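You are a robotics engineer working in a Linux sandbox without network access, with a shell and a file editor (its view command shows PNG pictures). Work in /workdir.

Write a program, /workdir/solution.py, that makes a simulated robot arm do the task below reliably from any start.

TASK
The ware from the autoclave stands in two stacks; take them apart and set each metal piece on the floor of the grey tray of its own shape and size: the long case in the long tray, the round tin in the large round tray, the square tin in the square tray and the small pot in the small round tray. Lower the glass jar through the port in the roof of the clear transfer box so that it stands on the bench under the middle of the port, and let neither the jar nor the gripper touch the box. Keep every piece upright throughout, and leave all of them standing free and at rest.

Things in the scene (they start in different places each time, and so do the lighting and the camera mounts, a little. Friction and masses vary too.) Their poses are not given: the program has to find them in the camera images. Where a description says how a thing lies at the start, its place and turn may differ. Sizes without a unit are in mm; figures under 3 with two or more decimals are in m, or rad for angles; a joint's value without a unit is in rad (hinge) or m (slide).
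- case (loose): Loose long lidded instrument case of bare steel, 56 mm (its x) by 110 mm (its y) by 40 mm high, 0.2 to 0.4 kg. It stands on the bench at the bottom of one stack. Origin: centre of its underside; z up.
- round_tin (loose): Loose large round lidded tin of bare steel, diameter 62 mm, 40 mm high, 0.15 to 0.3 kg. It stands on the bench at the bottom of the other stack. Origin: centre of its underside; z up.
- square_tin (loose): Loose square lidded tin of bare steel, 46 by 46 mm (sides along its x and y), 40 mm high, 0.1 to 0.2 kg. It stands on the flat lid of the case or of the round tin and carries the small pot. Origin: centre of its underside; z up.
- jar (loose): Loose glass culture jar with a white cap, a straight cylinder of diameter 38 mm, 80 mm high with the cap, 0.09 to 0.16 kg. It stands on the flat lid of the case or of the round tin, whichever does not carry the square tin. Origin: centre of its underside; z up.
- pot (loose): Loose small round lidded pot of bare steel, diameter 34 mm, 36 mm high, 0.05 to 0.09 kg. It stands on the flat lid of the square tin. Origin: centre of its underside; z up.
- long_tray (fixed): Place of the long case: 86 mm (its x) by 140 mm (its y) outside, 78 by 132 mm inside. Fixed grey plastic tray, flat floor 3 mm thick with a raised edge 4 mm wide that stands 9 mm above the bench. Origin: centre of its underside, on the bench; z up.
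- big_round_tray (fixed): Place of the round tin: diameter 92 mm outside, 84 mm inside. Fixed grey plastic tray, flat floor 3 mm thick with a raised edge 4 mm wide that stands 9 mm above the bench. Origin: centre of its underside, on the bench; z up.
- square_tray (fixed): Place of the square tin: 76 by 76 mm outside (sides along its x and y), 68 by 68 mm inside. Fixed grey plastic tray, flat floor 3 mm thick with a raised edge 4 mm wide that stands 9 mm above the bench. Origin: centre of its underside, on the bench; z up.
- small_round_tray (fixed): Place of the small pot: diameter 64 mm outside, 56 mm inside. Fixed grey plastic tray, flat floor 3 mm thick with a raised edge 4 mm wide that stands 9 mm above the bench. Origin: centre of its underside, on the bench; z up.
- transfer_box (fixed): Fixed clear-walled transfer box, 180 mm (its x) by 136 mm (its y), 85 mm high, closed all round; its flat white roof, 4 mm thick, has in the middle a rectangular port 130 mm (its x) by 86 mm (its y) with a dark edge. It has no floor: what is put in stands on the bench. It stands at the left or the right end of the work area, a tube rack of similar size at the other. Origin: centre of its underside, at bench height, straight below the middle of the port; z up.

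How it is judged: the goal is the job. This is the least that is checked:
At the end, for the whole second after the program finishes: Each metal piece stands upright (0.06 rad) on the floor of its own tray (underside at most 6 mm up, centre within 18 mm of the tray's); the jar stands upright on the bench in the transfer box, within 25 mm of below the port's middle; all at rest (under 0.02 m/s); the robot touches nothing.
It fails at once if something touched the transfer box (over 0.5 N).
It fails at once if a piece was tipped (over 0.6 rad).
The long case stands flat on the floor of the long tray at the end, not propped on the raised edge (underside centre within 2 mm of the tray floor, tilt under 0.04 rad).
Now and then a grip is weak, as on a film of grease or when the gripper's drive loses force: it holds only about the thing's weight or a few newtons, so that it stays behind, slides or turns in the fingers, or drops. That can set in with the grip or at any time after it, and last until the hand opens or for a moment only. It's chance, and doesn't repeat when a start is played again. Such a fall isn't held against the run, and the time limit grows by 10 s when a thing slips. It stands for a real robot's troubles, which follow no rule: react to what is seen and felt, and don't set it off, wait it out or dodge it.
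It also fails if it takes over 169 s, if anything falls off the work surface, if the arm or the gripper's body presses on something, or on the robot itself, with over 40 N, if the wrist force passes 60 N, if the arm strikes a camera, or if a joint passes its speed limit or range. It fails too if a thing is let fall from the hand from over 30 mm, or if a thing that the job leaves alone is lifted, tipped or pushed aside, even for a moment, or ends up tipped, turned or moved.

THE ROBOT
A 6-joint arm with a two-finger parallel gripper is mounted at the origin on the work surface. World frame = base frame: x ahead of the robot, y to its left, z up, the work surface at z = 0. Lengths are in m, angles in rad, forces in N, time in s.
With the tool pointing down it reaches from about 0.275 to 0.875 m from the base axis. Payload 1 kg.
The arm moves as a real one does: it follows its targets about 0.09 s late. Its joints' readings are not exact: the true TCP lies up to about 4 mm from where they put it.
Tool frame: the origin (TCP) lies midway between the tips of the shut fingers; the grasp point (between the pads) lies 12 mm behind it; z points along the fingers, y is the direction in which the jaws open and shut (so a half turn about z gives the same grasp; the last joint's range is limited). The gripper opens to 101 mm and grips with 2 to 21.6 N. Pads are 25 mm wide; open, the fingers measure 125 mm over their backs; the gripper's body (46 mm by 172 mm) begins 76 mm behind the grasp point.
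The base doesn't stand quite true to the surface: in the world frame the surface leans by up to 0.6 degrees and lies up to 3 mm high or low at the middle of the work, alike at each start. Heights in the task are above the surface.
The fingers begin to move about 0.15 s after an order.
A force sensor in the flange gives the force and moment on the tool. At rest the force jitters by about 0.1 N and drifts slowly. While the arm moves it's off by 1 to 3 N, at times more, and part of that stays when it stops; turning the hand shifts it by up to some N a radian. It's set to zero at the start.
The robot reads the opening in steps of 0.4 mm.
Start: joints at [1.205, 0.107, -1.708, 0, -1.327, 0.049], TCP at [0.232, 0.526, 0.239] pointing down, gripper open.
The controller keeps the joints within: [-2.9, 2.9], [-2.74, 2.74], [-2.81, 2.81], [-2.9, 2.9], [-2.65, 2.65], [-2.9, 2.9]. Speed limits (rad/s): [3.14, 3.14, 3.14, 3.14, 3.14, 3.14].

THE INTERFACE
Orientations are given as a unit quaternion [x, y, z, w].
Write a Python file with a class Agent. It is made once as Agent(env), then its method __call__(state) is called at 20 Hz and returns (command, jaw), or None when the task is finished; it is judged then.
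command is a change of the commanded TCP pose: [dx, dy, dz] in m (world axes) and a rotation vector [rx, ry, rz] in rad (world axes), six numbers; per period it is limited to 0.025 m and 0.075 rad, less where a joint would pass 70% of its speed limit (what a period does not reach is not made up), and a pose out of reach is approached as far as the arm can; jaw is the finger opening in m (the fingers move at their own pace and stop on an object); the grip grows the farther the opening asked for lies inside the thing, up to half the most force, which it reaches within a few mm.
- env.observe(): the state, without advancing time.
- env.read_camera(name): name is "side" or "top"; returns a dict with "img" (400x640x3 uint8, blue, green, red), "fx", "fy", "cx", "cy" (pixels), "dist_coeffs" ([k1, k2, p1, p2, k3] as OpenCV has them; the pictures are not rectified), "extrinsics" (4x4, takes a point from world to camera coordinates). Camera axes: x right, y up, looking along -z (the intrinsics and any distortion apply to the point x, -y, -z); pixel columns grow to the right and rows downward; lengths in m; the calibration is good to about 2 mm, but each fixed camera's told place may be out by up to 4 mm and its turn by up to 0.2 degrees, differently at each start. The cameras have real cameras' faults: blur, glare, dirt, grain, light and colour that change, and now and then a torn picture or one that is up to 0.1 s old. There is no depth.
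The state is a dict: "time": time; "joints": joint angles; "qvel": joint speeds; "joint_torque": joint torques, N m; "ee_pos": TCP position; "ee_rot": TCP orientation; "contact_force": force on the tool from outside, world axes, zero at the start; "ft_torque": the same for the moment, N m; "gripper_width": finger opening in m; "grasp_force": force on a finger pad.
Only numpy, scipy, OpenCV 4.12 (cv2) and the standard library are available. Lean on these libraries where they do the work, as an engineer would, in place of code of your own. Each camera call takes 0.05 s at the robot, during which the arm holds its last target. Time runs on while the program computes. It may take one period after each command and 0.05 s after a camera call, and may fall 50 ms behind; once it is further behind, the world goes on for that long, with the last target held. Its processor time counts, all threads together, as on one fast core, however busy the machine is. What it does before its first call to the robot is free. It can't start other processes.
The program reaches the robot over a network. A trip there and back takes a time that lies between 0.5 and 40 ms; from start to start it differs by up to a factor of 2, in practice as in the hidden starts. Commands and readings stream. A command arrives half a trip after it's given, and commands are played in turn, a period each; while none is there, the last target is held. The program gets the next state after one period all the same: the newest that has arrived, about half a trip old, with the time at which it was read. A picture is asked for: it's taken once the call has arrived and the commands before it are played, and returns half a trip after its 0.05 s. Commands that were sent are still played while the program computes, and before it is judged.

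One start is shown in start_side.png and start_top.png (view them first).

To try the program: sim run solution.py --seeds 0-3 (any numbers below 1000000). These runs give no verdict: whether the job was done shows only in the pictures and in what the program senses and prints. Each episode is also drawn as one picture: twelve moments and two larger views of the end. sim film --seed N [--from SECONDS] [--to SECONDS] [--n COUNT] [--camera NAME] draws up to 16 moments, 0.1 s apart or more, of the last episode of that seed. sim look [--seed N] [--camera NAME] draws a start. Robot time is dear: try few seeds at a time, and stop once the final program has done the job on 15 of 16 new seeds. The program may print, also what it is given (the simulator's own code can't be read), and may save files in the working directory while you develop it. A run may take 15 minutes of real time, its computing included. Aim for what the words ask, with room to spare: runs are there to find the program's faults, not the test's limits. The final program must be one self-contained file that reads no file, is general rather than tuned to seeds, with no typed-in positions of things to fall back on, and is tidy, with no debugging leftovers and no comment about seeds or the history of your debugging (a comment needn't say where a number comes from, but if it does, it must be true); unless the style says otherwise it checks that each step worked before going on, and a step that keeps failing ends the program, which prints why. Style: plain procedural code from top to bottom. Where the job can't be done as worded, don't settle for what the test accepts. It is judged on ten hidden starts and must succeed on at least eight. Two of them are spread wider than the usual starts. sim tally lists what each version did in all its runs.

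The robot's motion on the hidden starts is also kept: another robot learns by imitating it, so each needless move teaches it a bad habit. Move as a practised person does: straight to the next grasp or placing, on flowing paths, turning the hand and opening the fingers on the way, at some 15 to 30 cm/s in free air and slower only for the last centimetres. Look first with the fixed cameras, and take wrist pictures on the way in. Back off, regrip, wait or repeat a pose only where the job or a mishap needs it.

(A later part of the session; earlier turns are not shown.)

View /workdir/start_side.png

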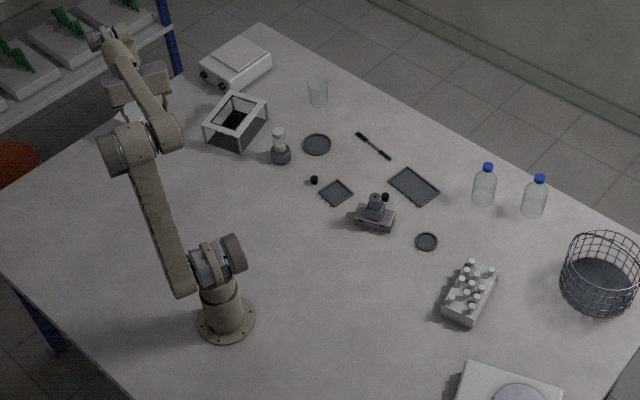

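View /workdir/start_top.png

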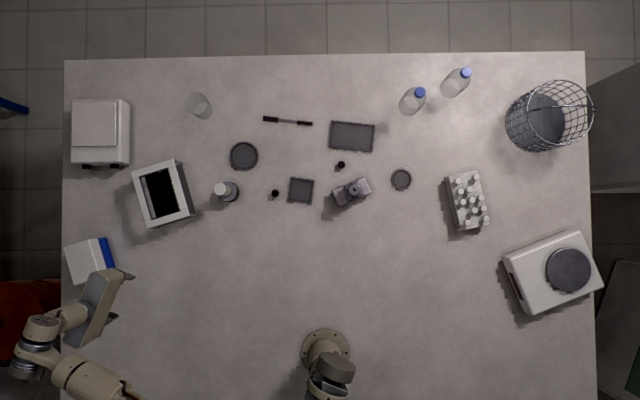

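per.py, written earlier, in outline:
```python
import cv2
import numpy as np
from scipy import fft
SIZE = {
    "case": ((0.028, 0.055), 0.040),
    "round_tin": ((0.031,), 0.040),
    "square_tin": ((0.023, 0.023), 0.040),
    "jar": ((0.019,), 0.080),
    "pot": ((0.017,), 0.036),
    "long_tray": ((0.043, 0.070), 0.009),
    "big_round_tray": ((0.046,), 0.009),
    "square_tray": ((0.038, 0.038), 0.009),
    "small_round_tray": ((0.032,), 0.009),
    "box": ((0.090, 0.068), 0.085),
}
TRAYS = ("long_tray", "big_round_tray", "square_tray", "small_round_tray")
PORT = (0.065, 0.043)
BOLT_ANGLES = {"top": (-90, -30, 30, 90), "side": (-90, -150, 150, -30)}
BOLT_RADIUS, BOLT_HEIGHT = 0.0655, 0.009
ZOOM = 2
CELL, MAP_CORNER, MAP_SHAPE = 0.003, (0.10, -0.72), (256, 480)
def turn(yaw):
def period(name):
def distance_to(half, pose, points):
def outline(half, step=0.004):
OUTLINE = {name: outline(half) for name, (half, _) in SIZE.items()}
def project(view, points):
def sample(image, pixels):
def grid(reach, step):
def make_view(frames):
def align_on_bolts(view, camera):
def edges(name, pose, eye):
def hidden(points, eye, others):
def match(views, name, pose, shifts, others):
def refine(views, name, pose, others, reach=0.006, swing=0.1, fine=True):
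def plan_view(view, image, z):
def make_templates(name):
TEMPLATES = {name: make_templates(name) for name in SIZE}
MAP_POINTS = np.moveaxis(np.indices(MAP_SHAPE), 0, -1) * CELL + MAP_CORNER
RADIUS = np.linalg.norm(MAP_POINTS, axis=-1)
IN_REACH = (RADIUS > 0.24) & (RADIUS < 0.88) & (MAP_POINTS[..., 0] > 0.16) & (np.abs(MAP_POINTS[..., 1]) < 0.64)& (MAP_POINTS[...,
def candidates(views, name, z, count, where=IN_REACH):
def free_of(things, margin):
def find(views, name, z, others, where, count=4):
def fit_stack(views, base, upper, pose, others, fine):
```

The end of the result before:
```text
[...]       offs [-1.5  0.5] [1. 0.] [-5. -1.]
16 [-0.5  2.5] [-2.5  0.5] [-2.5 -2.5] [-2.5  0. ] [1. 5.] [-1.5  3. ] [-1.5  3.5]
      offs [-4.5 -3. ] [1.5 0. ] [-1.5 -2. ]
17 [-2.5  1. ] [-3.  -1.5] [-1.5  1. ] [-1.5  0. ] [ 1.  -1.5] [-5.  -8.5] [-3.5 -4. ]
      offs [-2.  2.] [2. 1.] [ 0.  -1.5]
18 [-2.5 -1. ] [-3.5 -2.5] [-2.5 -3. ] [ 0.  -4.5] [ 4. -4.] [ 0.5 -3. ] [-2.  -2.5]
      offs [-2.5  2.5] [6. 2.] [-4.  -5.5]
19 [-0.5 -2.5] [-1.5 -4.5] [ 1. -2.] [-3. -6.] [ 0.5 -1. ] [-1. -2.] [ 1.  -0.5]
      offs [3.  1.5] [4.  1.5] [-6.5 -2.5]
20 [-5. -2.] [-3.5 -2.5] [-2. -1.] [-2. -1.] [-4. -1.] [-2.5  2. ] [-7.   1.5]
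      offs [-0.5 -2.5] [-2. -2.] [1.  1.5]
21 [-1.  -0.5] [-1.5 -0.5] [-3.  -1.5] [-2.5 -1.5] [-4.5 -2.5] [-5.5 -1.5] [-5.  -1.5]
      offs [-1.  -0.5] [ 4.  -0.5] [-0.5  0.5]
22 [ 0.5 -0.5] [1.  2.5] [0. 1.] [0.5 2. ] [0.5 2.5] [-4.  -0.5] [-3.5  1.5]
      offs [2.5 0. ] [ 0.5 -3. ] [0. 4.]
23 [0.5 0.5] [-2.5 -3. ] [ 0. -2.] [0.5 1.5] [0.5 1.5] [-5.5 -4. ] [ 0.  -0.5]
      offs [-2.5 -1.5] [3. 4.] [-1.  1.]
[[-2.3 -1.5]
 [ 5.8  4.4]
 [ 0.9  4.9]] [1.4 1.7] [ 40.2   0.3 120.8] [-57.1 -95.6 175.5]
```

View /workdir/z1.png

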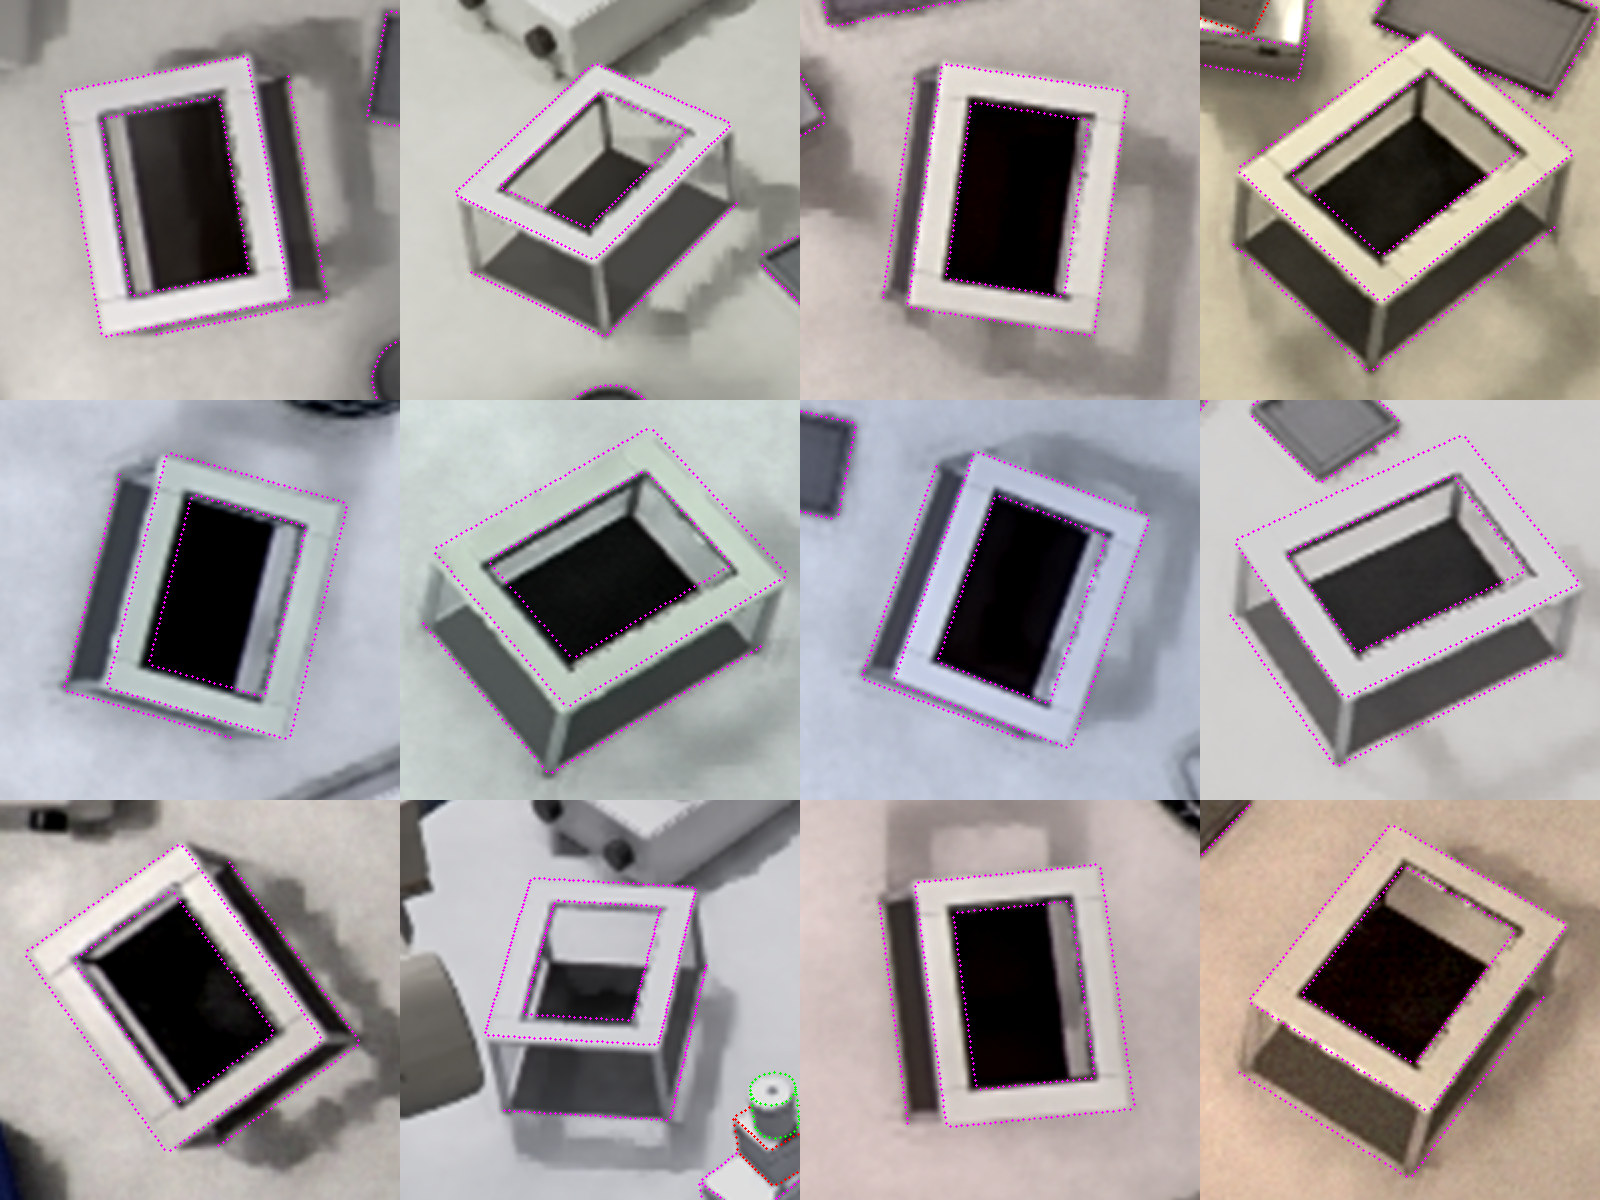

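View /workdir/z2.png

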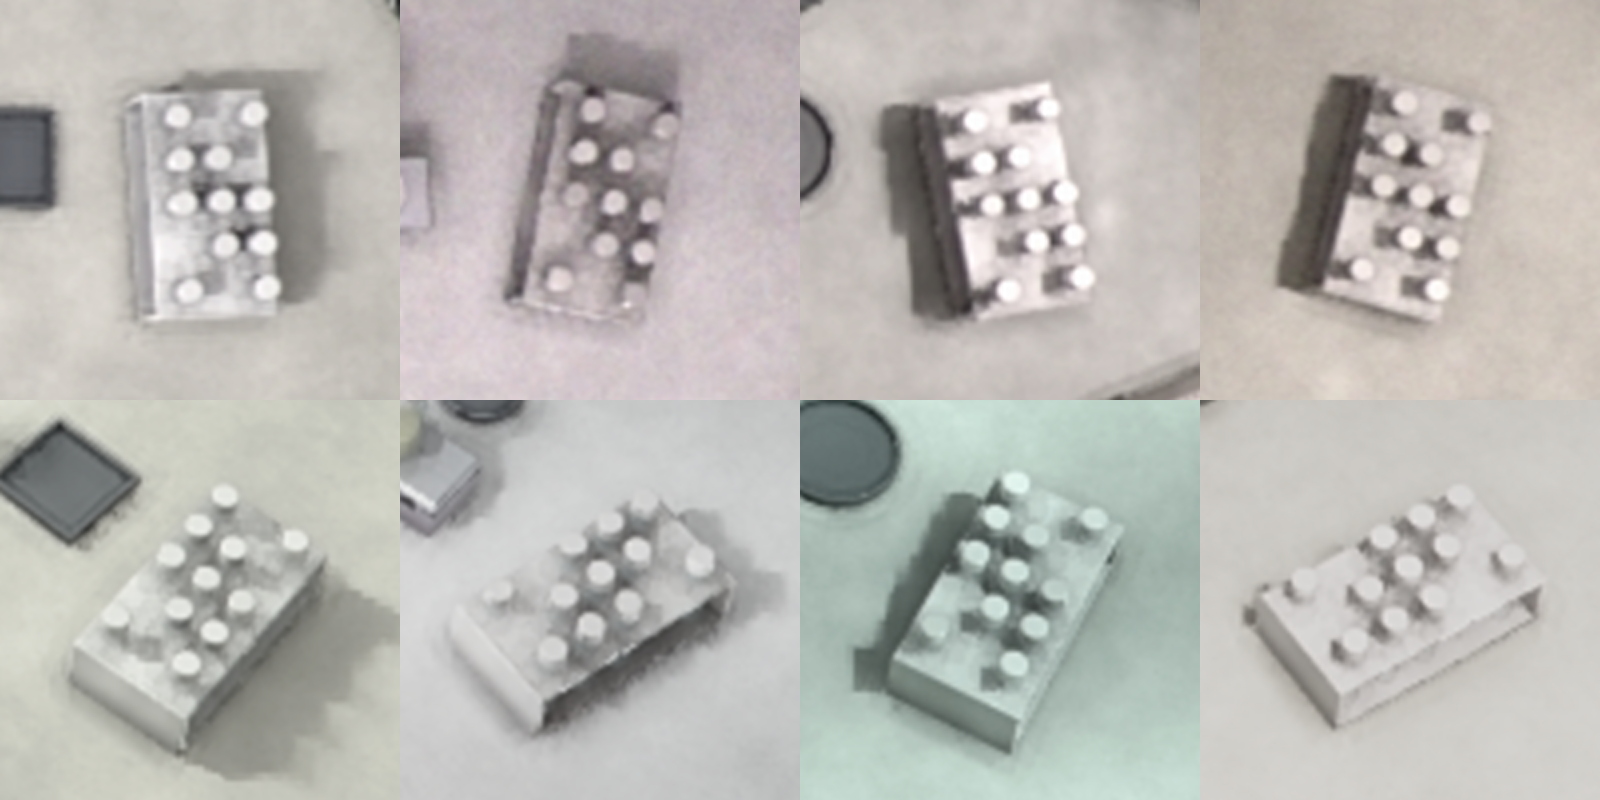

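```bash
cd /workdir; cat > t3.py <<'E'
import per
from per import *
import pickle
V=[]
for i in (0,1,4,5,6,12,16,17):
    d=pickle.load(open('data/c%03d.pkl'%i,'rb'));vs=[]
    for n in('top','side'):
        v=make_view(d[n][:3]);align_on_bolts(v,n);vs.append(v)
    V.append((i,vs))
S=pickle.load(open('scenes.pkl','rb'))
def reg(n,half,h):
    SIZE[n]=(half,h);OUTLINE[n]=outline(half,.003);TEMPLATES[n]=make_templates(n)
reg('rack',(.08,.045),.05)
P=[find(vs,'rack',0,S[i],free_of(S[i],.04))[0] for i,vs in V];print(np.round(P,3),per.DBG)
res=[]
for a in (.075,.078,.081,.084):
  for b in (.04,.043,.046,.049):
    for h in (.04,.045,.05,.055,.06):
        SIZE['rack']=((a,b),h);OUTLINE['rack']=outline((a,b))
        res.append((np.mean([(lambda f:f[1]/f[2])(refine(vs,'rack',p,{},swing=0)) for p,(i,vs) in zip(P,V)]),a,b,h))
print(sorted(res)[-4:])
# heights by stereo correlation of patches
def height(vs,c,w=.012):
    g=grid(w,.002);o=[]
    for z in np.arange(0,.2,.003):
        e=vs[0]['eye'];p=e+(c-e)*(z-e[2])/(c[2]-e[2]);pts=p+np.c_[g,0*g[:,0]]
        a,b=[sample(v['grey'],project(v,pts)[None]).ravel() for v in vs];o.append((np.corrcoef(a,b)[0,1],z))
    return sorted(o)[-2:]
for p,(i,vs) in zip(P,V): print('tubes',np.round(height(vs,p[:3]+[0,0,.08],.03),3).ravel())
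for i,vs in V:
    out=[]
    for v in vs:
        m=(v['yellow']-np.median(v['yellow'])<-.35).astype(np.uint8);n,l,st,c=cv2.connectedComponentsWithStats(m);out.append(c[1:][(st[1:,4]>150)&(st[1:,4]<900)])
    for a in out[0]:
        for b in out[1]:
            X=cv2.triangulatePoints(vs[0]['P'],vs[1]['P'],a,b).ravel();X=X[:3]/X[3]
            if np.linalg.norm(project(vs[0],X)-a)<3: print(i,'cap',X.round(3))
reg('stopper',(.011,),.02);
for i,vs in V[:4]:
    for p in candidates(vs,'stopper',0,3,free_of(S[i],.01)):
        res=[]
        for r in (.009,.010,.011,.012,.013):
            for h in (.014,.018,.022,.026):
                SIZE['stopper']=((r,),h);OUTLINE['stopper']=outline((r,),.002);f=refine(vs,'stopper',p,{});res.append((round(f[1]/f[2],2),r,h))
        print(i,p.round(3),sorted(res)[-2:])
E
python3 t3.py
cat > sysid.py <<'E'
import numpy as np,pickle
def prog(env):
    st=yield
    log=[];p=st['ee_pos'].copy();yaw=0;jaw=.1
    for tgt,y,T,j in [([.45,.3,.2],-.5,1.4,.06),([.45,.3,.17],-.5,1.5,.03),([.65,-.1,.2],-1.5,2.2,.08),([.65,-.1,.17],-1.5,1.5,0.0),([.35,-.2,.22],-2.5,1.8,.1),([.35,-.2,.17],-2.5,.6,.1)]:
        n=int(T*20);u=np.arange(n+1)/n;s=u*u*(3-2*u) if T!=1.5 else u;p0=p.copy();y0=yaw
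        for k in range(n+16):
            ds=s[k+1]-s[k] if k<n else 0
            d=np.r_[(np.array(tgt)-p0)*ds,0,0,(y-y0)*ds];p=p+d[:3];yaw+=d[5]
            st=yield d,j
            log.append((p.copy(),yaw,j,st))
        env.read_camera('top')
    pickle.dump(log,open('sysid.pkl','wb'))
class Agent:
    def __init__(s,env): s.g=prog(env);next(s.g)
    def __call__(s,st):
        try: return s.g.send(st)
        except StopIteration: return None
E
sim run sysid.py --seeds 0; python3 -c "
import pickle,numpy as np
from scipy.spatial.transform import Rotation as R
np.set_printoptions(precision=1,suppress=True,linewidth=200)
L=pickle.load(open('sysid.pkl','rb'))
for k,(p,y,j,s) in enumerate(L):
    e=(R.from_quat(s['ee_rot'])*(R.from_euler('z',y+1.156)*R.from_euler('x',np.pi)).inv()).as_rotvec()
    if k%2==0: print(k,'%.3f'%s['time'],p*1e3,(s['ee_pos']-p)*1e3,e*1e3,s['contact_force'],j,'%.1f %.1f'%(s['gripper_width']*1e3,s['grasp_force']))
"
```

```text
[[ 0.511 -0.438  0.     0.02 ]
 [ 0.501  0.449  0.     0.151]
 [ 0.499  0.428  0.     3.051]
 [ 0.493  0.436  0.     0.504]
 [ 0.466 -0.406  0.     2.94 ]
 [ 0.452 -0.486  0.     0.191]
 [ 0.489 -0.411  0.     2.86 ]
 [ 0.536 -0.472  0.     2.991]] [('rack', [np.float64(0.26), np.float64(0.25), np.float64(0.24), np.float64(0.19)]), ('rack', [np.float64(0.36), np.float64(0.31), np.float64(0.26), np.float64(0.23)]), ('rack', [np.float64(0.29), np.float64(0.27), np.float64(0.25), np.float64(0.22)]), ('rack', [np.float64(0.34), np.float64(0.29), np.float64(0.24), np.float64(0.21)]), ('rack', [np.float64(0.26), np.float64(0.25), np.float64(0.23), np.float64(0.21)]), ('rack', [np.float64(0.33), np.float64(0.33), np.float64(0.27), np.float64(0.26)]), ('rack', [np.float64(0.33), np.float64(0.34), np.float64(0.3), np.float64(0.24)]), ('rack', [np.float64(0.27), np.float64(0.26), np.float64(0.25), np.float64(0.23)])]
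[(np.float64(0.3475797878773129), 0.081, 0.046, 0.045), (np.float64(0.34765036271263294), 0.084, 0.049, 0.045), (np.float64(0.3527332579849142), 0.084, 0.049, 0.05), (np.float64(0.3611545345320858), 0.084, 0.046, 0.045)]
tubes [0.561 0.063 0.566 0.066]
tubes [0.73  0.072 0.761 0.069]
tubes [0.187 0.126 0.193 0.123]
tubes [0.71  0.072 0.717 0.069]
tubes [0.766 0.063 0.804 0.066]
tubes [0.367 0.117 0.367 0.   ]
tubes [0.394 0.048 0.395 0.045]
tubes [0.356 0.069 0.39  0.066]
0 cap [ 0.834 -0.384  0.138]
0 cap [ 0.764 -0.302  0.137]
1 cap [ 0.838 -0.427  0.138]
1 cap [ 0.807 -0.317  0.137]
1 cap [ 0.625 -0.506  0.383]
4 cap [ 0.861 -0.403  0.144]
4 cap [ 0.762 -0.327  0.144]
5 cap [ 0.808 -0.391  0.144]
5 cap [ 0.763 -0.267  0.143]
6 cap [ 0.862 -0.353  0.139]
6 cap [ 0.768 -0.292  0.137]
12 cap [ 0.812 -0.396  0.147]
12 cap [ 0.767 -0.307  0.146]
16 cap [ 0.826 -0.31   0.148]
16 cap [ 0.808 -0.416  0.147]
17 cap [ 0.818 -0.369  0.142]
17 cap [ 0.807 -0.256  0.144]
0 [ 0.595 -0.054  0.     0.   ] [(np.float64(0.76), 0.01, 0.018), (np.float64(0.76), 0.011, 0.018)]
0 [0.502 0.111 0.    0.   ] [(np.float64(0.61), 0.01, 0.018), (np.float64(0.61), 0.011, 0.018)]
0 [ 0.544 -0.42   0.     0.   ] [(np.float64(0.34), 0.009, 0.014), (np.float64(0.35), 0.01, 0.014)]
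1 [0.526 0.096 0.    0.   ] [(np.float64(0.78), 0.009, 0.018), (np.float64(0.78), 0.01, 0.018)]
1 [ 0.487 -0.096  0.     0.   ] [(np.float64(0.76), 0.011, 0.018), (np.float64(0.77), 0.01, 0.014)]
1 [0.478 0.435 0.    0.   ] [(np.float64(0.33), 0.01, 0.014), (np.float64(0.35), 0.009, 0.014)]
4 [0.517 0.042 0.    0.   ] [(np.float64(0.72), 0.01, 0.022), (np.float64(0.73), 0.01, 0.018)]
4 [ 0.385 -0.165  0.     0.   ] [(np.float64(0.78), 0.01, 0.018), (np.float64(0.79), 0.009, 0.018)]
4 [0.592 0.171 0.    0.   ] [(np.float64(0.21), 0.011, 0.022), (np.float64(0.22), 0.01, 0.022)]
5 [0.52  0.099 0.    0.   ] [(np.float64(0.62), 0.012, 0.018), (np.float64(0.62), 0.013, 0.018)]
5 [ 0.52  -0.072  0.     0.   ] [(np.float64(0.77), 0.01, 0.018), (np.float64(0.77), 0.011, 0.018)]
5 [0.454 0.399 0.    0.   ] [(np.float64(0.33), 0.009, 0.026), (np.float64(0.34), 0.01, 0.026)]
seed 0: ran (15.52 s)
  peaks (forces smoothed over 0.04 s; joint_speed as a share of its limit): {'wrist_N': 0.96, 'joint_speed': 0.2}
seed 0 drawn, picture: /workdir/pics/film_25_0.png
1 run
0 0.042 [229.7 520.  230.9] [-1.   0.7 -0.2] [-12.3   7.5   1.2] [ 0.6 -0.4  0.1] 0.06 100.9 0.0
2 0.142 [236.  513.7 230.1] [-6.4  6.5  1. ] [-11.1   7.9  13.2] [-0.6  0.7 -0.1] 0.06 100.9 0.0
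4 0.242 [247.6 502.2 228.4] [-10.2  13.9   5.1] [-5.6  4.1 25.2] [-1.3  1.1 -0.5] 0.06 94.1 0.0
6 0.342 [263.5 486.3 226.2] [-13.4  19.3   7.9] [-2.1  2.1 34.2] [-1.5  2.   0.6] 0.06 80.6 0.0
8 0.442 [282.8 467.  223.5] [-16.2  22.7   8.9] [-1.6  1.7 41.1] [-0.3 -0.1  0.8] 0.06 66.4 0.0
10 0.542 [304.5 445.3 220.4] [-18.5  25.    9.4] [-1.3  1.7 46.2] [-0.9  0.3 -2.1] 0.06 60.8 0.0
12 0.642 [327.6 422.2 217.2] [-19.8  26.4   9.8] [-1.1  1.4 49.3] [-0.1  2.   0.5] 0.06 60.0 0.0
14 0.742 [351.3 398.6 213.9] [-20.3  26.8  10. ] [-1.   1.3 50.2] [-1.7 -0.9 -0.4] 0.06 60.0 0.0
16 0.842 [374.4 375.5 210.6] [-19.9  26.3  10. ] [-1.   1.2 49. ] [ 0.9 -1.3 -0.2] 0.06 60.0 0.0
18 0.942 [396.2 353.8 207.6] [-18.5  24.9   9.8] [-0.9  1.1 45.7] [ 0.8 -2.1 -1.3] 0.06 60.0 0.0
20 1.042 [415.5 334.5 204.9] [-16.2  22.5  10.1] [-0.5  0.4 40.3] [2.1 0.1 0.7] 0.06 60.0 0.0
22 1.142 [431.4 318.6 202.6] [-13.5  18.6   9. ] [-1.6  1.4 32.7] [ 2.4 -0.3 -0. ] 0.06 60.0 0.0
24 1.242 [442.9 307.1 201. ] [-9.8 14.   7.4] [-2.6  2.8 23. ] [ 1.5 -0.5 -0.5] 0.06 60.0 0.0
26 1.342 [449.2 300.8 200.1] [-4.6  8.9  6.9] [-2.5  2.3 11.4] [ 2.3 -1.2 -1.5] 0.06 60.0 0.0
28 1.442 [450. 300. 200.] [1.  4.4 6.4] [-2.   1.7  0.3] [ 2.9 -1.9 -0.6] 0.06 60.0 0.0
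30 1.542 [450. 300. 200.] [2.1 4.6 6.9] [-0.7  1.2 -0.6] [ 2.3 -0.9 -0.3] 0.06 60.0 0.0
32 1.642 [450. 300. 200.] [2.6 5.  7.5] [-0.1  0.  -0.5] [ 3.  -1.5  0.1] 0.06 60.0 0.0
34 1.742 [450. 300. 200.] [2.5 5.4 7.5] [0.1 0.3 0.1] [ 2.5 -1.  -0.2] 0.06 60.0 0.0
36 1.842 [450. 300. 200.] [2.6 5.5 7.4] [0.  0.2 0.1] [ 2.6 -1.2 -0.5] 0.06 60.0 0.0
38 1.942 [450. 300. 200.] [2.6 5.6 7.4] [0.1 0.1 0.3] [ 2.9 -1.  -0.7] 0.06 60.0 0.0
40 2.042 [450. 300. 200.] [2.7 5.6 7.4] [0.1 0.2 0.3] [ 2.7 -1.2 -0.7] 0.06 60.0 0.0
42 2.142 [450. 300. 200.] [2.7 5.6 7.4] [0.1 0.1 0.2] [ 3.  -0.9 -0.5] 0.06 60.0 0.0
44 2.308 [450. 300. 199.] [2.7 5.6 8.4] [0.1 0.1 0.2] [ 2.6 -0.9 -0.8] 0.03 60.0 0.0
46 2.408 [450. 300. 197.] [ 3.3  6.1 10.2] [ 1.2 -1.4  0.3] [ 2.8 -1.1 -0.9] 0.03 60.0 0.0
48 2.508 [450. 300. 195.] [ 3.5  6.2 10.6] [ 1.5 -1.8  0.3] [ 2.1 -1.6 -0.8] 0.03 53.2 0.0
50 2.608 [450. 300. 193.] [3.1 5.9 9.8] [ 0.6 -0.6  0.2] [ 3.  -1.4 -0.3] 0.03 39.8 0.0
52 2.708 [450. 300. 191.] [2.9 5.8 9.5] [ 0.3 -0.2  0.3] [ 2.6 -1.1 -0.3] 0.03 31.1 0.0
54 2.808 [450. 300. 189.] [2.9 5.7 9.5] [ 0.3 -0.2  0.2] [ 2.7 -1.3 -0. ] 0.03 30.0 0.0
56 2.908 [450. 300. 187.] [2.8 5.7 9.4] [ 0.2 -0.   0.3] [ 3.  -1.8  0.1] 0.03 30.0 0.0
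58 3.008 [450. 300. 185.] [2.8 5.7 9.4] [0.1 0.  0.3] [ 2.4 -1.6  0.4] 0.03 30.0 0.0
60 3.108 [450. 300. 183.] [2.7 5.6 9.4] [0.1 0.  0.2] [ 3.6 -0.5  0. ] 0.03 30.0 0.0
62 3.208 [450. 300. 181.] [2.7 5.6 9.4] [0.1 0.  0.3] [ 2.6 -1.7 -0.2] 0.03 30.0 0.0
64 3.308 [450. 300. 179.] [2.7 5.6 9.3] [0.1 0.  0.2] [ 2.9 -1.6 -0.1] 0.03 30.0 0.0
66 3.408 [450. 300. 177.] [2.7 5.6 9.3] [0.1 0.  0.3] [ 1.8 -1.6  0.3] 0.03 30.0 0.0
68 3.508 [450. 300. 175.] [2.7 5.6 9.3] [0.1 0.  0.3] [ 2.4 -0.8 -0.1] 0.03 30.0 0.0
70 3.608 [450. 300. 173.] [2.7 5.6 9.3] [0.1 0.  0.3] [ 2.1 -1.  -0.7] 0.03 30.0 0.0
72 3.708 [450. 300. 171.] [2.8 5.6 9.3] [0.1 0.  0.2] [ 2.4 -1.6 -0.2] 0.03 30.0 0.0
74 3.808 [450. 300. 170.] [2.8 5.5 8.3] [0.  0.  0.1] [ 2.5 -1.6 -0.5] 0.03 30.0 0.0
76 3.908 [450. 300. 170.] [2.5 5.3 7. ] [-0.7  1.   0. ] [ 2.7 -1.2 -0.4] 0.03 30.0 0.0
78 4.008 [450. 300. 170.] [2.9 5.5 7.4] [ 0.1 -0.2  0.1] [ 2.6 -0.8  0.1] 0.03 30.0 0.0
80 4.108 [450. 300. 170.] [2.7 5.3 7.1] [-0.4  0.4  0. ] [ 2.6 -1.   0.1] 0.03 30.0 0.0
82 4.208 [450. 300. 170.] [2.8 5.4 7.3] [-0.2  0.2  0.1] [ 2.7 -1.3  0. ] 0.03 30.0 0.0
84 4.308 [450. 300. 170.] [2.8 5.4 7.3] [-0.1  0.1  0.1] [ 2.9 -1.3 -0.6] 0.03 30.0 0.0
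86 4.408 [450. 300. 170.] [2.7 5.4 7.1] [-0.3  0.4  0. ] [ 2.6 -1.  -0.4] 0.03 30.0 0.0
88 4.508 [450. 300. 170.] [2.8 5.5 7.4] [-0.  -0.1  0.1] [ 2.7 -1.5 -0.4] 0.03 30.0 0.0
90 4.683 [450.3 299.4 170. ] [2.5 6.1 7.3] [-0.1 -0.   1.6] [ 2.1 -1.6  0.2] 0.08 30.0 0.0
92 4.783 [452.7 294.7 170.4] [ 0.5 10.1  6.8] [ 0.2  0.4 11.3] [ 1.9 -1.1 -0.7] 0.08 30.0 0.0
94 4.883 [457.2 285.7 171.1] [-1.5 14.2  6.5] [ 0.2  0.3 21.4] [ 2.5 -1.2  0. ] 0.08 36.8 0.0
96 4.983 [463.6 272.8 172. ] [-3.2 17.8  6.5] [ 0.3 -0.1 30.4] [ 3.4 -1.   0.2] 0.08 50.2 0.0
98 5.083 [471.7 256.6 173.3] [-4.7 20.7  6.3] [ 0.1 -0.1 38. ] [ 2.5 -1.  -1.5] 0.08 64.5 0.0
100 5.183 [481.2 237.5 174.7] [-6.  23.4  6.2] [ 0.1 -0.2 44.8] [ 2.4 -3.3 -1.1] 0.08 76.9 0.0
102 5.283 [492.1 215.9 176.3] [-7.2 25.7  6. ] [ 0.1 -0.4 50.7] [ 4.  -2.2 -0.9] 0.08 79.5 0.0
104 5.383 [503.9 192.2 178.1] [-9.1 27.1  4.8] [-0.8  1.7 55.5] [ 3.  -1.  -0.5] 0.08 79.9 0.0
106 5.483 [516.5 167.  180. ] [-10.   28.6   5.1] [-0.6  1.2 59.4] [ 2.9 -3.3 -0.3] 0.08 79.9 0.0
108 5.583 [529.7 140.7 182. ] [-10.4  29.8   5.4] [-0.3  0.3 62.1] [ 2.7 -2.5  0.8] 0.08 79.9 0.0
110 5.683 [543.2 113.6 184. ] [-10.9  30.5   5.1] [-0.5  0.9 63.7] [ 4.8 -1.9  1.2] 0.08 79.9 0.0
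112 5.783 [556.8  86.4 186. ] [-11.1  30.7   5. ] [-0.5  0.9 64.2] [ 4.9 -5.3  0.9] 0.08 79.9 0.0
114 5.883 [570.3  59.3 188. ] [-11.   30.4   4.9] [-0.6  1.2 63.6] [ 4.5 -5.4  1.6] 0.08 79.9 0.0
116 5.983 [583.5  33.  190. ] [-10.8  29.8   4.7] [-0.6  1.7 62. ] [ 5.5 -3.3  0.9] 0.08 79.9 0.0
118 6.083 [596.1   7.8 191.9] [-10.3  28.6   4.6] [-0.6  2.  59.2] [ 4.6 -3.2 -0.9] 0.08 79.9 0.0
120 6.183 [607.9 -15.9 193.7] [-9.7 27.1  4.4] [-0.6  2.5 55.4] [ 4.2 -5.4  1.1] 0.08 79.9 0.0
122 6.283 [618.7 -37.5 195.3] [-8.8 25.1  4.3] [-0.6  2.9 50.5] [ 2.8 -5.7  0.1] 0.08 79.9 0.0
124 6.383 [628.3 -56.6 196.7] [-7.7 22.6  4.1] [-0.5  3.3 44.5] [ 4.6 -6.4 -0.1] 0.08 79.9 0.0
126 6.483 [636.4 -72.8 198. ] [-6.3 19.7  4. ] [-0.4  3.7 37.4] [ 3.6 -6.9 -0.3] 0.08 79.9 0.0
128 6.583 [642.8 -85.7 198.9] [-4.7 16.4  4.1] [-0.4  4.  29.3] [ 3.9 -7.1 -0.5] 0.08 79.9 0.0
130 6.683 [647.3 -94.7 199.6] [-2.4 13.1  5. ] [-0.5  2.8 20.8] [ 6.4 -6.8  0.2] 0.08 79.9 0.0
132 6.783 [649.7 -99.4 200. ] [0.1 9.3 6.1] [-0.6  1.5 11.2] [ 4.1 -7.3 -0.4] 0.08 79.9 0.0
134 6.883 [ 650. -100.  200.] [2.2 5.8 6.7] [-0.5  1.   1.9] [ 5.  -6.6  0.2] 0.08 79.9 0.0
136 6.983 [ 650. -100.  200.] [2.5 5.8 7.1] [0.3 1.  0.5] [ 4.4 -6.3 -0. ] 0.08 79.9 0.0
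138 7.083 [ 650. -100.  200.] [2.7 5.7 7.3] [0.3 0.5 0.2] [ 4.9 -6.6 -0.4] 0.08 79.9 0.0
140 7.183 [ 650. -100.  200.] [2.6 5.9 7.1] [0.4 0.9 0.3] [ 4.2 -6.1 -0.1] 0.08 79.9 0.0
142 7.283 [ 650. -100.  200.] [2.6 5.7 7.3] [0.2 0.6 0.2] [ 5.  -6.4 -0.3] 0.08 79.9 0.0
144 7.383 [ 650. -100.  200.] [2.7 5.9 7.3] [0.4 0.6 0.4] [ 5.  -6.9 -0.3] 0.08 79.9 0.0
146 7.483 [ 650. -100.  200.] [2.7 5.7 7.3] [0.2 0.5 0.2] [ 5.2 -6.7 -0.5] 0.08 79.9 0.0
148 7.583 [ 650. -100.  200.] [2.7 5.9 7.3] [0.4 0.4 0.4] [ 5.5 -6.6 -0.5] 0.08 79.9 0.0
150 7.750 [ 650. -100.  199.] [2.8 5.7 8.4] [0.2 0.2 0.2] [ 5.  -6.5 -0.6] 0.0 79.9 0.0
152 7.850 [ 650. -100.  197.] [ 3.4  5.7 10.4] [-0.  -1.8  0.3] [ 5.2 -6.6 -0.3] 0.0 79.9 0.0
154 7.950 [ 650. -100.  195.] [ 4.   5.5 11.3] [-0.4 -3.5  0.2] [ 5.  -6.5  0.2] 0.0 73.1 0.0
156 8.050 [ 650. -100.  193.] [ 3.4  5.5 10.3] [-0.1 -1.7  0.1] [ 5.2 -6.2 -0.4] 0.0 60.0 0.0
158 8.150 [ 650. -100.  191.] [3.  5.5 9.6] [ 0.  -0.4 -0. ] [ 4.6 -6.8  0.2] 0.0 45.8 0.0
160 8.250 [ 650. -100.  189.] [3.  5.5 9.6] [-0.  -0.5 -0. ] [ 4.8 -7.4  0.6] 0.0 31.5 0.0
162 8.350 [ 650. -100.  187.] [2.9 5.5 9.5] [ 0.  -0.3 -0. ] [ 4.3 -7.7  1.1] 0.0 17.2 0.0
164 8.450 [ 650. -100.  185.] [2.9 5.5 9.4] [ 0.  -0.1 -0. ] [ 4.4 -6.8  0.8] 0.0 3.8 0.0
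166 8.550 [ 650. -100.  183.] [2.9 5.5 9.4] [ 0.  -0.1 -0. ] [ 4.8 -6.9  0. ] 0.0 0.4 0.0
168 8.650 [ 650. -100.  181.] [2.9 5.4 9.4] [-0. -0. -0.] [ 4.8 -7.8 -0.2] 0.0 0.4 0.0
170 8.750 [ 650. -100.  179.] [2.8 5.4 9.3] [-0. -0. -0.] [ 5.2 -6.7  0.1] 0.0 0.4 0.0
172 8.850 [ 650. -100.  177.] [2.8 5.4 9.3] [-0. -0. -0.] [ 4.6 -6.6 -0.2] 0.0 0.4 0.0
174 8.950 [ 650. -100.  175.] [2.8 5.4 9.3] [-0. -0. -0.] [ 3.8 -7.2  0.1] 0.0 0.4 0.0
176 9.050 [ 650. -100.  173.] [2.8 5.4 9.3] [-0. -0. -0.] [ 4.1 -7.7  0.1] 0.0 0.4 0.0
178 9.150 [ 650. -100.  171.] [2.8 5.4 9.3] [-0. -0. -0.] [ 4.9 -7.1  0.3] 0.0 0.4 0.0
180 9.250 [ 650. -100.  170.] [2.8 5.4 8.3] [-0.  0. -0.] [ 4.7 -7.1  0.6] 0.0 0.4 0.0
182 9.350 [ 650. -100.  170.] [2.5 5.5 6.9] [ 0.1  1.2 -0.1] [ 5.3 -7.   0.1] 0.0 0.4 0.0
184 9.450 [ 650. -100.  170.] [2.8 5.4 7.4] [-0.1  0.  -0. ] [ 4.9 -6.9  0.2] 0.0 0.4 0.0
186 9.550 [ 650. -100.  170.] [2.7 5.4 7.2] [-0.   0.3 -0. ] [ 5.  -7.1 -0. ] 0.0 0.4 0.0
188 9.650 [ 650. -100.  170.] [2.6 5.5 7. ] [ 0.1  0.7 -0. ] [ 4.8 -7.7  0.2] 0.0 0.4 0.0
190 9.750 [ 650. -100.  170.] [2.9 5.4 7.5] [-0.1 -0.1  0. ] [ 4.6 -7.8  0.1] 0.0 0.4 0.0
192 9.850 [ 650. -100.  170.] [2.6 5.5 7. ] [ 0.1  0.8 -0. ] [ 5.1 -7.3  0.3] 0.0 0.4 0.0
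194 9.950 [ 650. -100.  170.] [2.8 5.4 7.4] [-0.1  0.  -0. ] [ 4.9 -7.3  0.5] 0.0 0.4 0.0
196 10.125 [ 649.3 -100.2  170.1] [3.3 5.7 6.9] [0.1 0.7 2.2] [ 5.  -6.9 -0.1] 0.1 0.4 0.0
198 10.225 [ 644.1 -102.   171. ] [8.1 7.2 6.2] [-0.  -0.7 15.6] [ 5.  -6.6  0.3] 0.1 0.4 0.0
200 10.325 [ 634.2 -105.3  172.6] [11.8  8.8  4.7] [ 0.3  1.5 30. ] [ 6.  -6.8 -0.2] 0.1 7.1 0.0
202 10.425 [ 620.4 -109.9  174.9] [15.7  9.9  4.8] [ 0.2  0.7 42.7] [ 6.1 -6.8 -0.2] 0.1 20.6 0.0
204 10.525 [ 603.1 -115.6  177.8] [19.3 10.9  5.2] [-0.1 -0.8 53.7] [ 5.4 -8.   0.4] 0.1 34.9 0.0
206 10.625 [ 583.1 -122.3  181.2] [21.8 11.7  5.1] [-0.1 -1.  62.8] [ 6.5 -8.8 -0. ] 0.1 49.1 0.0
208 10.725 [ 560.9 -129.7  184.9] [24.  12.3  5.2] [-0.3 -1.7 69.9] [ 6.  -8.9  0.1] 0.1 63.4 0.0
210 10.825 [ 537.2 -137.6  188.8] [25.7 12.8  5.4] [-0.6 -3.  75.1] [  4.5 -10.6  -0.7] 0.1 77.6 0.0
212 10.925 [ 512.5 -145.8  192.9] [26.6 13.   5.7] [-0.9 -3.7 78.3] [  5.1 -10.8  -1.2] 0.1 91.9 0.0
214 11.025 [ 487.5 -154.2  197.1] [26.9 13.1  6. ] [-1.2 -4.4 79.5] [  4.8 -11.    0.7] 0.1 99.0 0.0
216 11.125 [ 462.8 -162.4  201.2] [26.6 13.   6.4] [-1.5 -5.1 78.7] [  3.  -10.7   0.1] 0.1 99.8 0.0
218 11.225 [ 439.1 -170.3  205.1] [25.7 12.7  6.8] [-1.9 -5.7 75.9] [ 3.7 -9.8 -0.1] 0.1 100.1 0.0
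220 11.325 [ 416.9 -177.7  208.8] [24.2 12.2  7.2] [-2.3 -6.3 71.2] [  1.1 -11.7  -0.4] 0.1 100.1 0.0
222 11.425 [ 396.9 -184.4  212.2] [22.1 11.6  7.7] [-2.8 -6.8 64.4] [  3.  -13.2  -2.9] 0.1 100.1 0.0
224 11.525 [ 379.6 -190.1  215.1] [19.4 10.7  8.3] [-3.2 -7.3 55.6] [  1.9 -11.7  -1.4] 0.1 100.1 0.0
226 11.625 [ 365.8 -194.7  217.4] [16.1  9.7  8.9] [-3.6 -7.6 44.8] [  1.3 -12.4   0.8] 0.1 100.1 0.0
228 11.725 [ 355.9 -198.   219. ] [12.2  8.4  9.5] [-3.9 -7.7 32.1] [  2.  -12.7   1.1] 0.1 100.1 0.0
230 11.825 [ 350.7 -199.8  219.9] [8.  6.9 9.4] [-3.3 -6.3 17.4] [  0.7 -12.3   0.3] 0.1 100.1 0.0
232 11.925 [ 350. -200.  220.] [3.6 5.6 8.9] [-2.1 -3.5  3.3] [  1.9 -12.4   0.1] 0.1 100.1 0.0
234 12.025 [ 350. -200.  220.] [3.  5.3 8.3] [-1.2 -2.5  0.2] [  2.  -12.3  -0.7] 0.1 100.1 0.0
236 12.125 [ 350. -200.  220.] [3.  5.3 8. ] [-0.9 -1.6 -0. ] [  2.3 -12.2  -0.1] 0.1 100.1 0.0
238 12.225 [ 350. -200.  220.] [2.7 5.5 7.4] [-0.1 -0.1 -0. ] [  1.5 -11.4  -0.3] 0.1 100.1 0.0
240 12.325 [ 350. -200.  220.] [2.9 5.4 7.5] [-0.2 -0.1  0. ] [  1.5 -11.5  -0.3] 0.1 100.1 0.0
242 12.425 [ 350. -200.  220.] [2.7 5.5 7.3] [ 0.   0.3 -0. ] [  1.6 -11.5  -0.7] 0.1 100.1 0.0
244 12.525 [ 350. -200.  220.] [2.8 5.4 7.4] [-0.   0.2 -0. ] [  1.6 -11.7  -0.4] 0.1 100.1 0.0
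246 12.625 [ 350. -200.  220.] [2.8 5.5 7.3] [ 0.1  0.3 -0. ] [  1.7 -11.7  -0.2] 0.1 100.1 0.0
248 12.792 [ 350. -200.  219.] [2.8 5.5 8.3] [ 0.   0.3 -0. ] [  1.8 -11.4  -0.3] 0.1 100.1 0.0
250 12.892 [ 350.  -200.   212.2] [ 3.3  5.2 14.4] [-1.  -1.5  0.1] [  1.3 -12.1   0.4] 0.1 100.1 0.0
252 12.992 [ 350.  -200.   201.2] [ 3.7  5.  18.8] [-1.3 -2.5  0. ] [  1.4 -13.    0.9] 0.1 100.1 0.0
254 13.092 [ 350.  -200.   188.8] [ 2.8  5.5 18.9] [ 0.2  0.2 -0. ] [  1.7 -11.4  -0. ] 0.1 100.1 0.0
256 13.192 [ 350.  -200.   177.8] [ 2.4  5.7 17.2] [ 0.8  1.5 -0.1] [  1.5 -11.5   0.5] 0.1 100.1 0.0
258 13.292 [ 350. -200.  171.] [ 2.1  5.8 13. ] [ 1.3  2.5 -0.1] [  1.4 -12.3  -0.9] 0.1 100.1 0.0
260 13.392 [ 350. -200.  170.] [1.9 6.  7.4] [ 1.7  3.2 -0.1] [  1.6 -11.9  -0.3] 0.1 100.1 0.0
262 13.492 [ 350. -200.  170.] [2.5 5.6 7. ] [ 0.6  1.1 -0. ] [  0.1 -11.3  -0.1] 0.1 100.1 0.0
264 13.592 [ 350. -200.  170.] [2.8 5.5 7.2] [ 0.2  0.3 -0. ] [  1.3 -11.7  -0.3] 0.1 100.1 0.0
266 13.692 [ 350. -200.  170.] [2.6 5.6 6.9] [ 0.5  0.9 -0.1] [  1.5 -11.6  -0. ] 0.1 100.1 0.0
268 13.792 [ 350. -200.  170.] [2.8 5.5 7.3] [ 0.1  0.1 -0. ] [  1.2 -12.4  -0. ] 0.1 100.1 0.0
270 13.892 [ 350. -200.  170.] [2.6 5.6 7. ] [ 0.4  0.7 -0.1] [  1.4 -11.7  -0.5] 0.1 100.1 0.0
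272 13.992 [ 350. -200.  170.] [2.8 5.5 7.4] [-0.  -0.1 -0. ] [  0.9 -12.    0.5] 0.1 100.1 0.0
274 14.092 [ 350. -200.  170.] [2.6 5.6 7.1] [ 0.3  0.5 -0.1] [  0.9 -11.7  -0.3] 0.1 100.1 0.0
```

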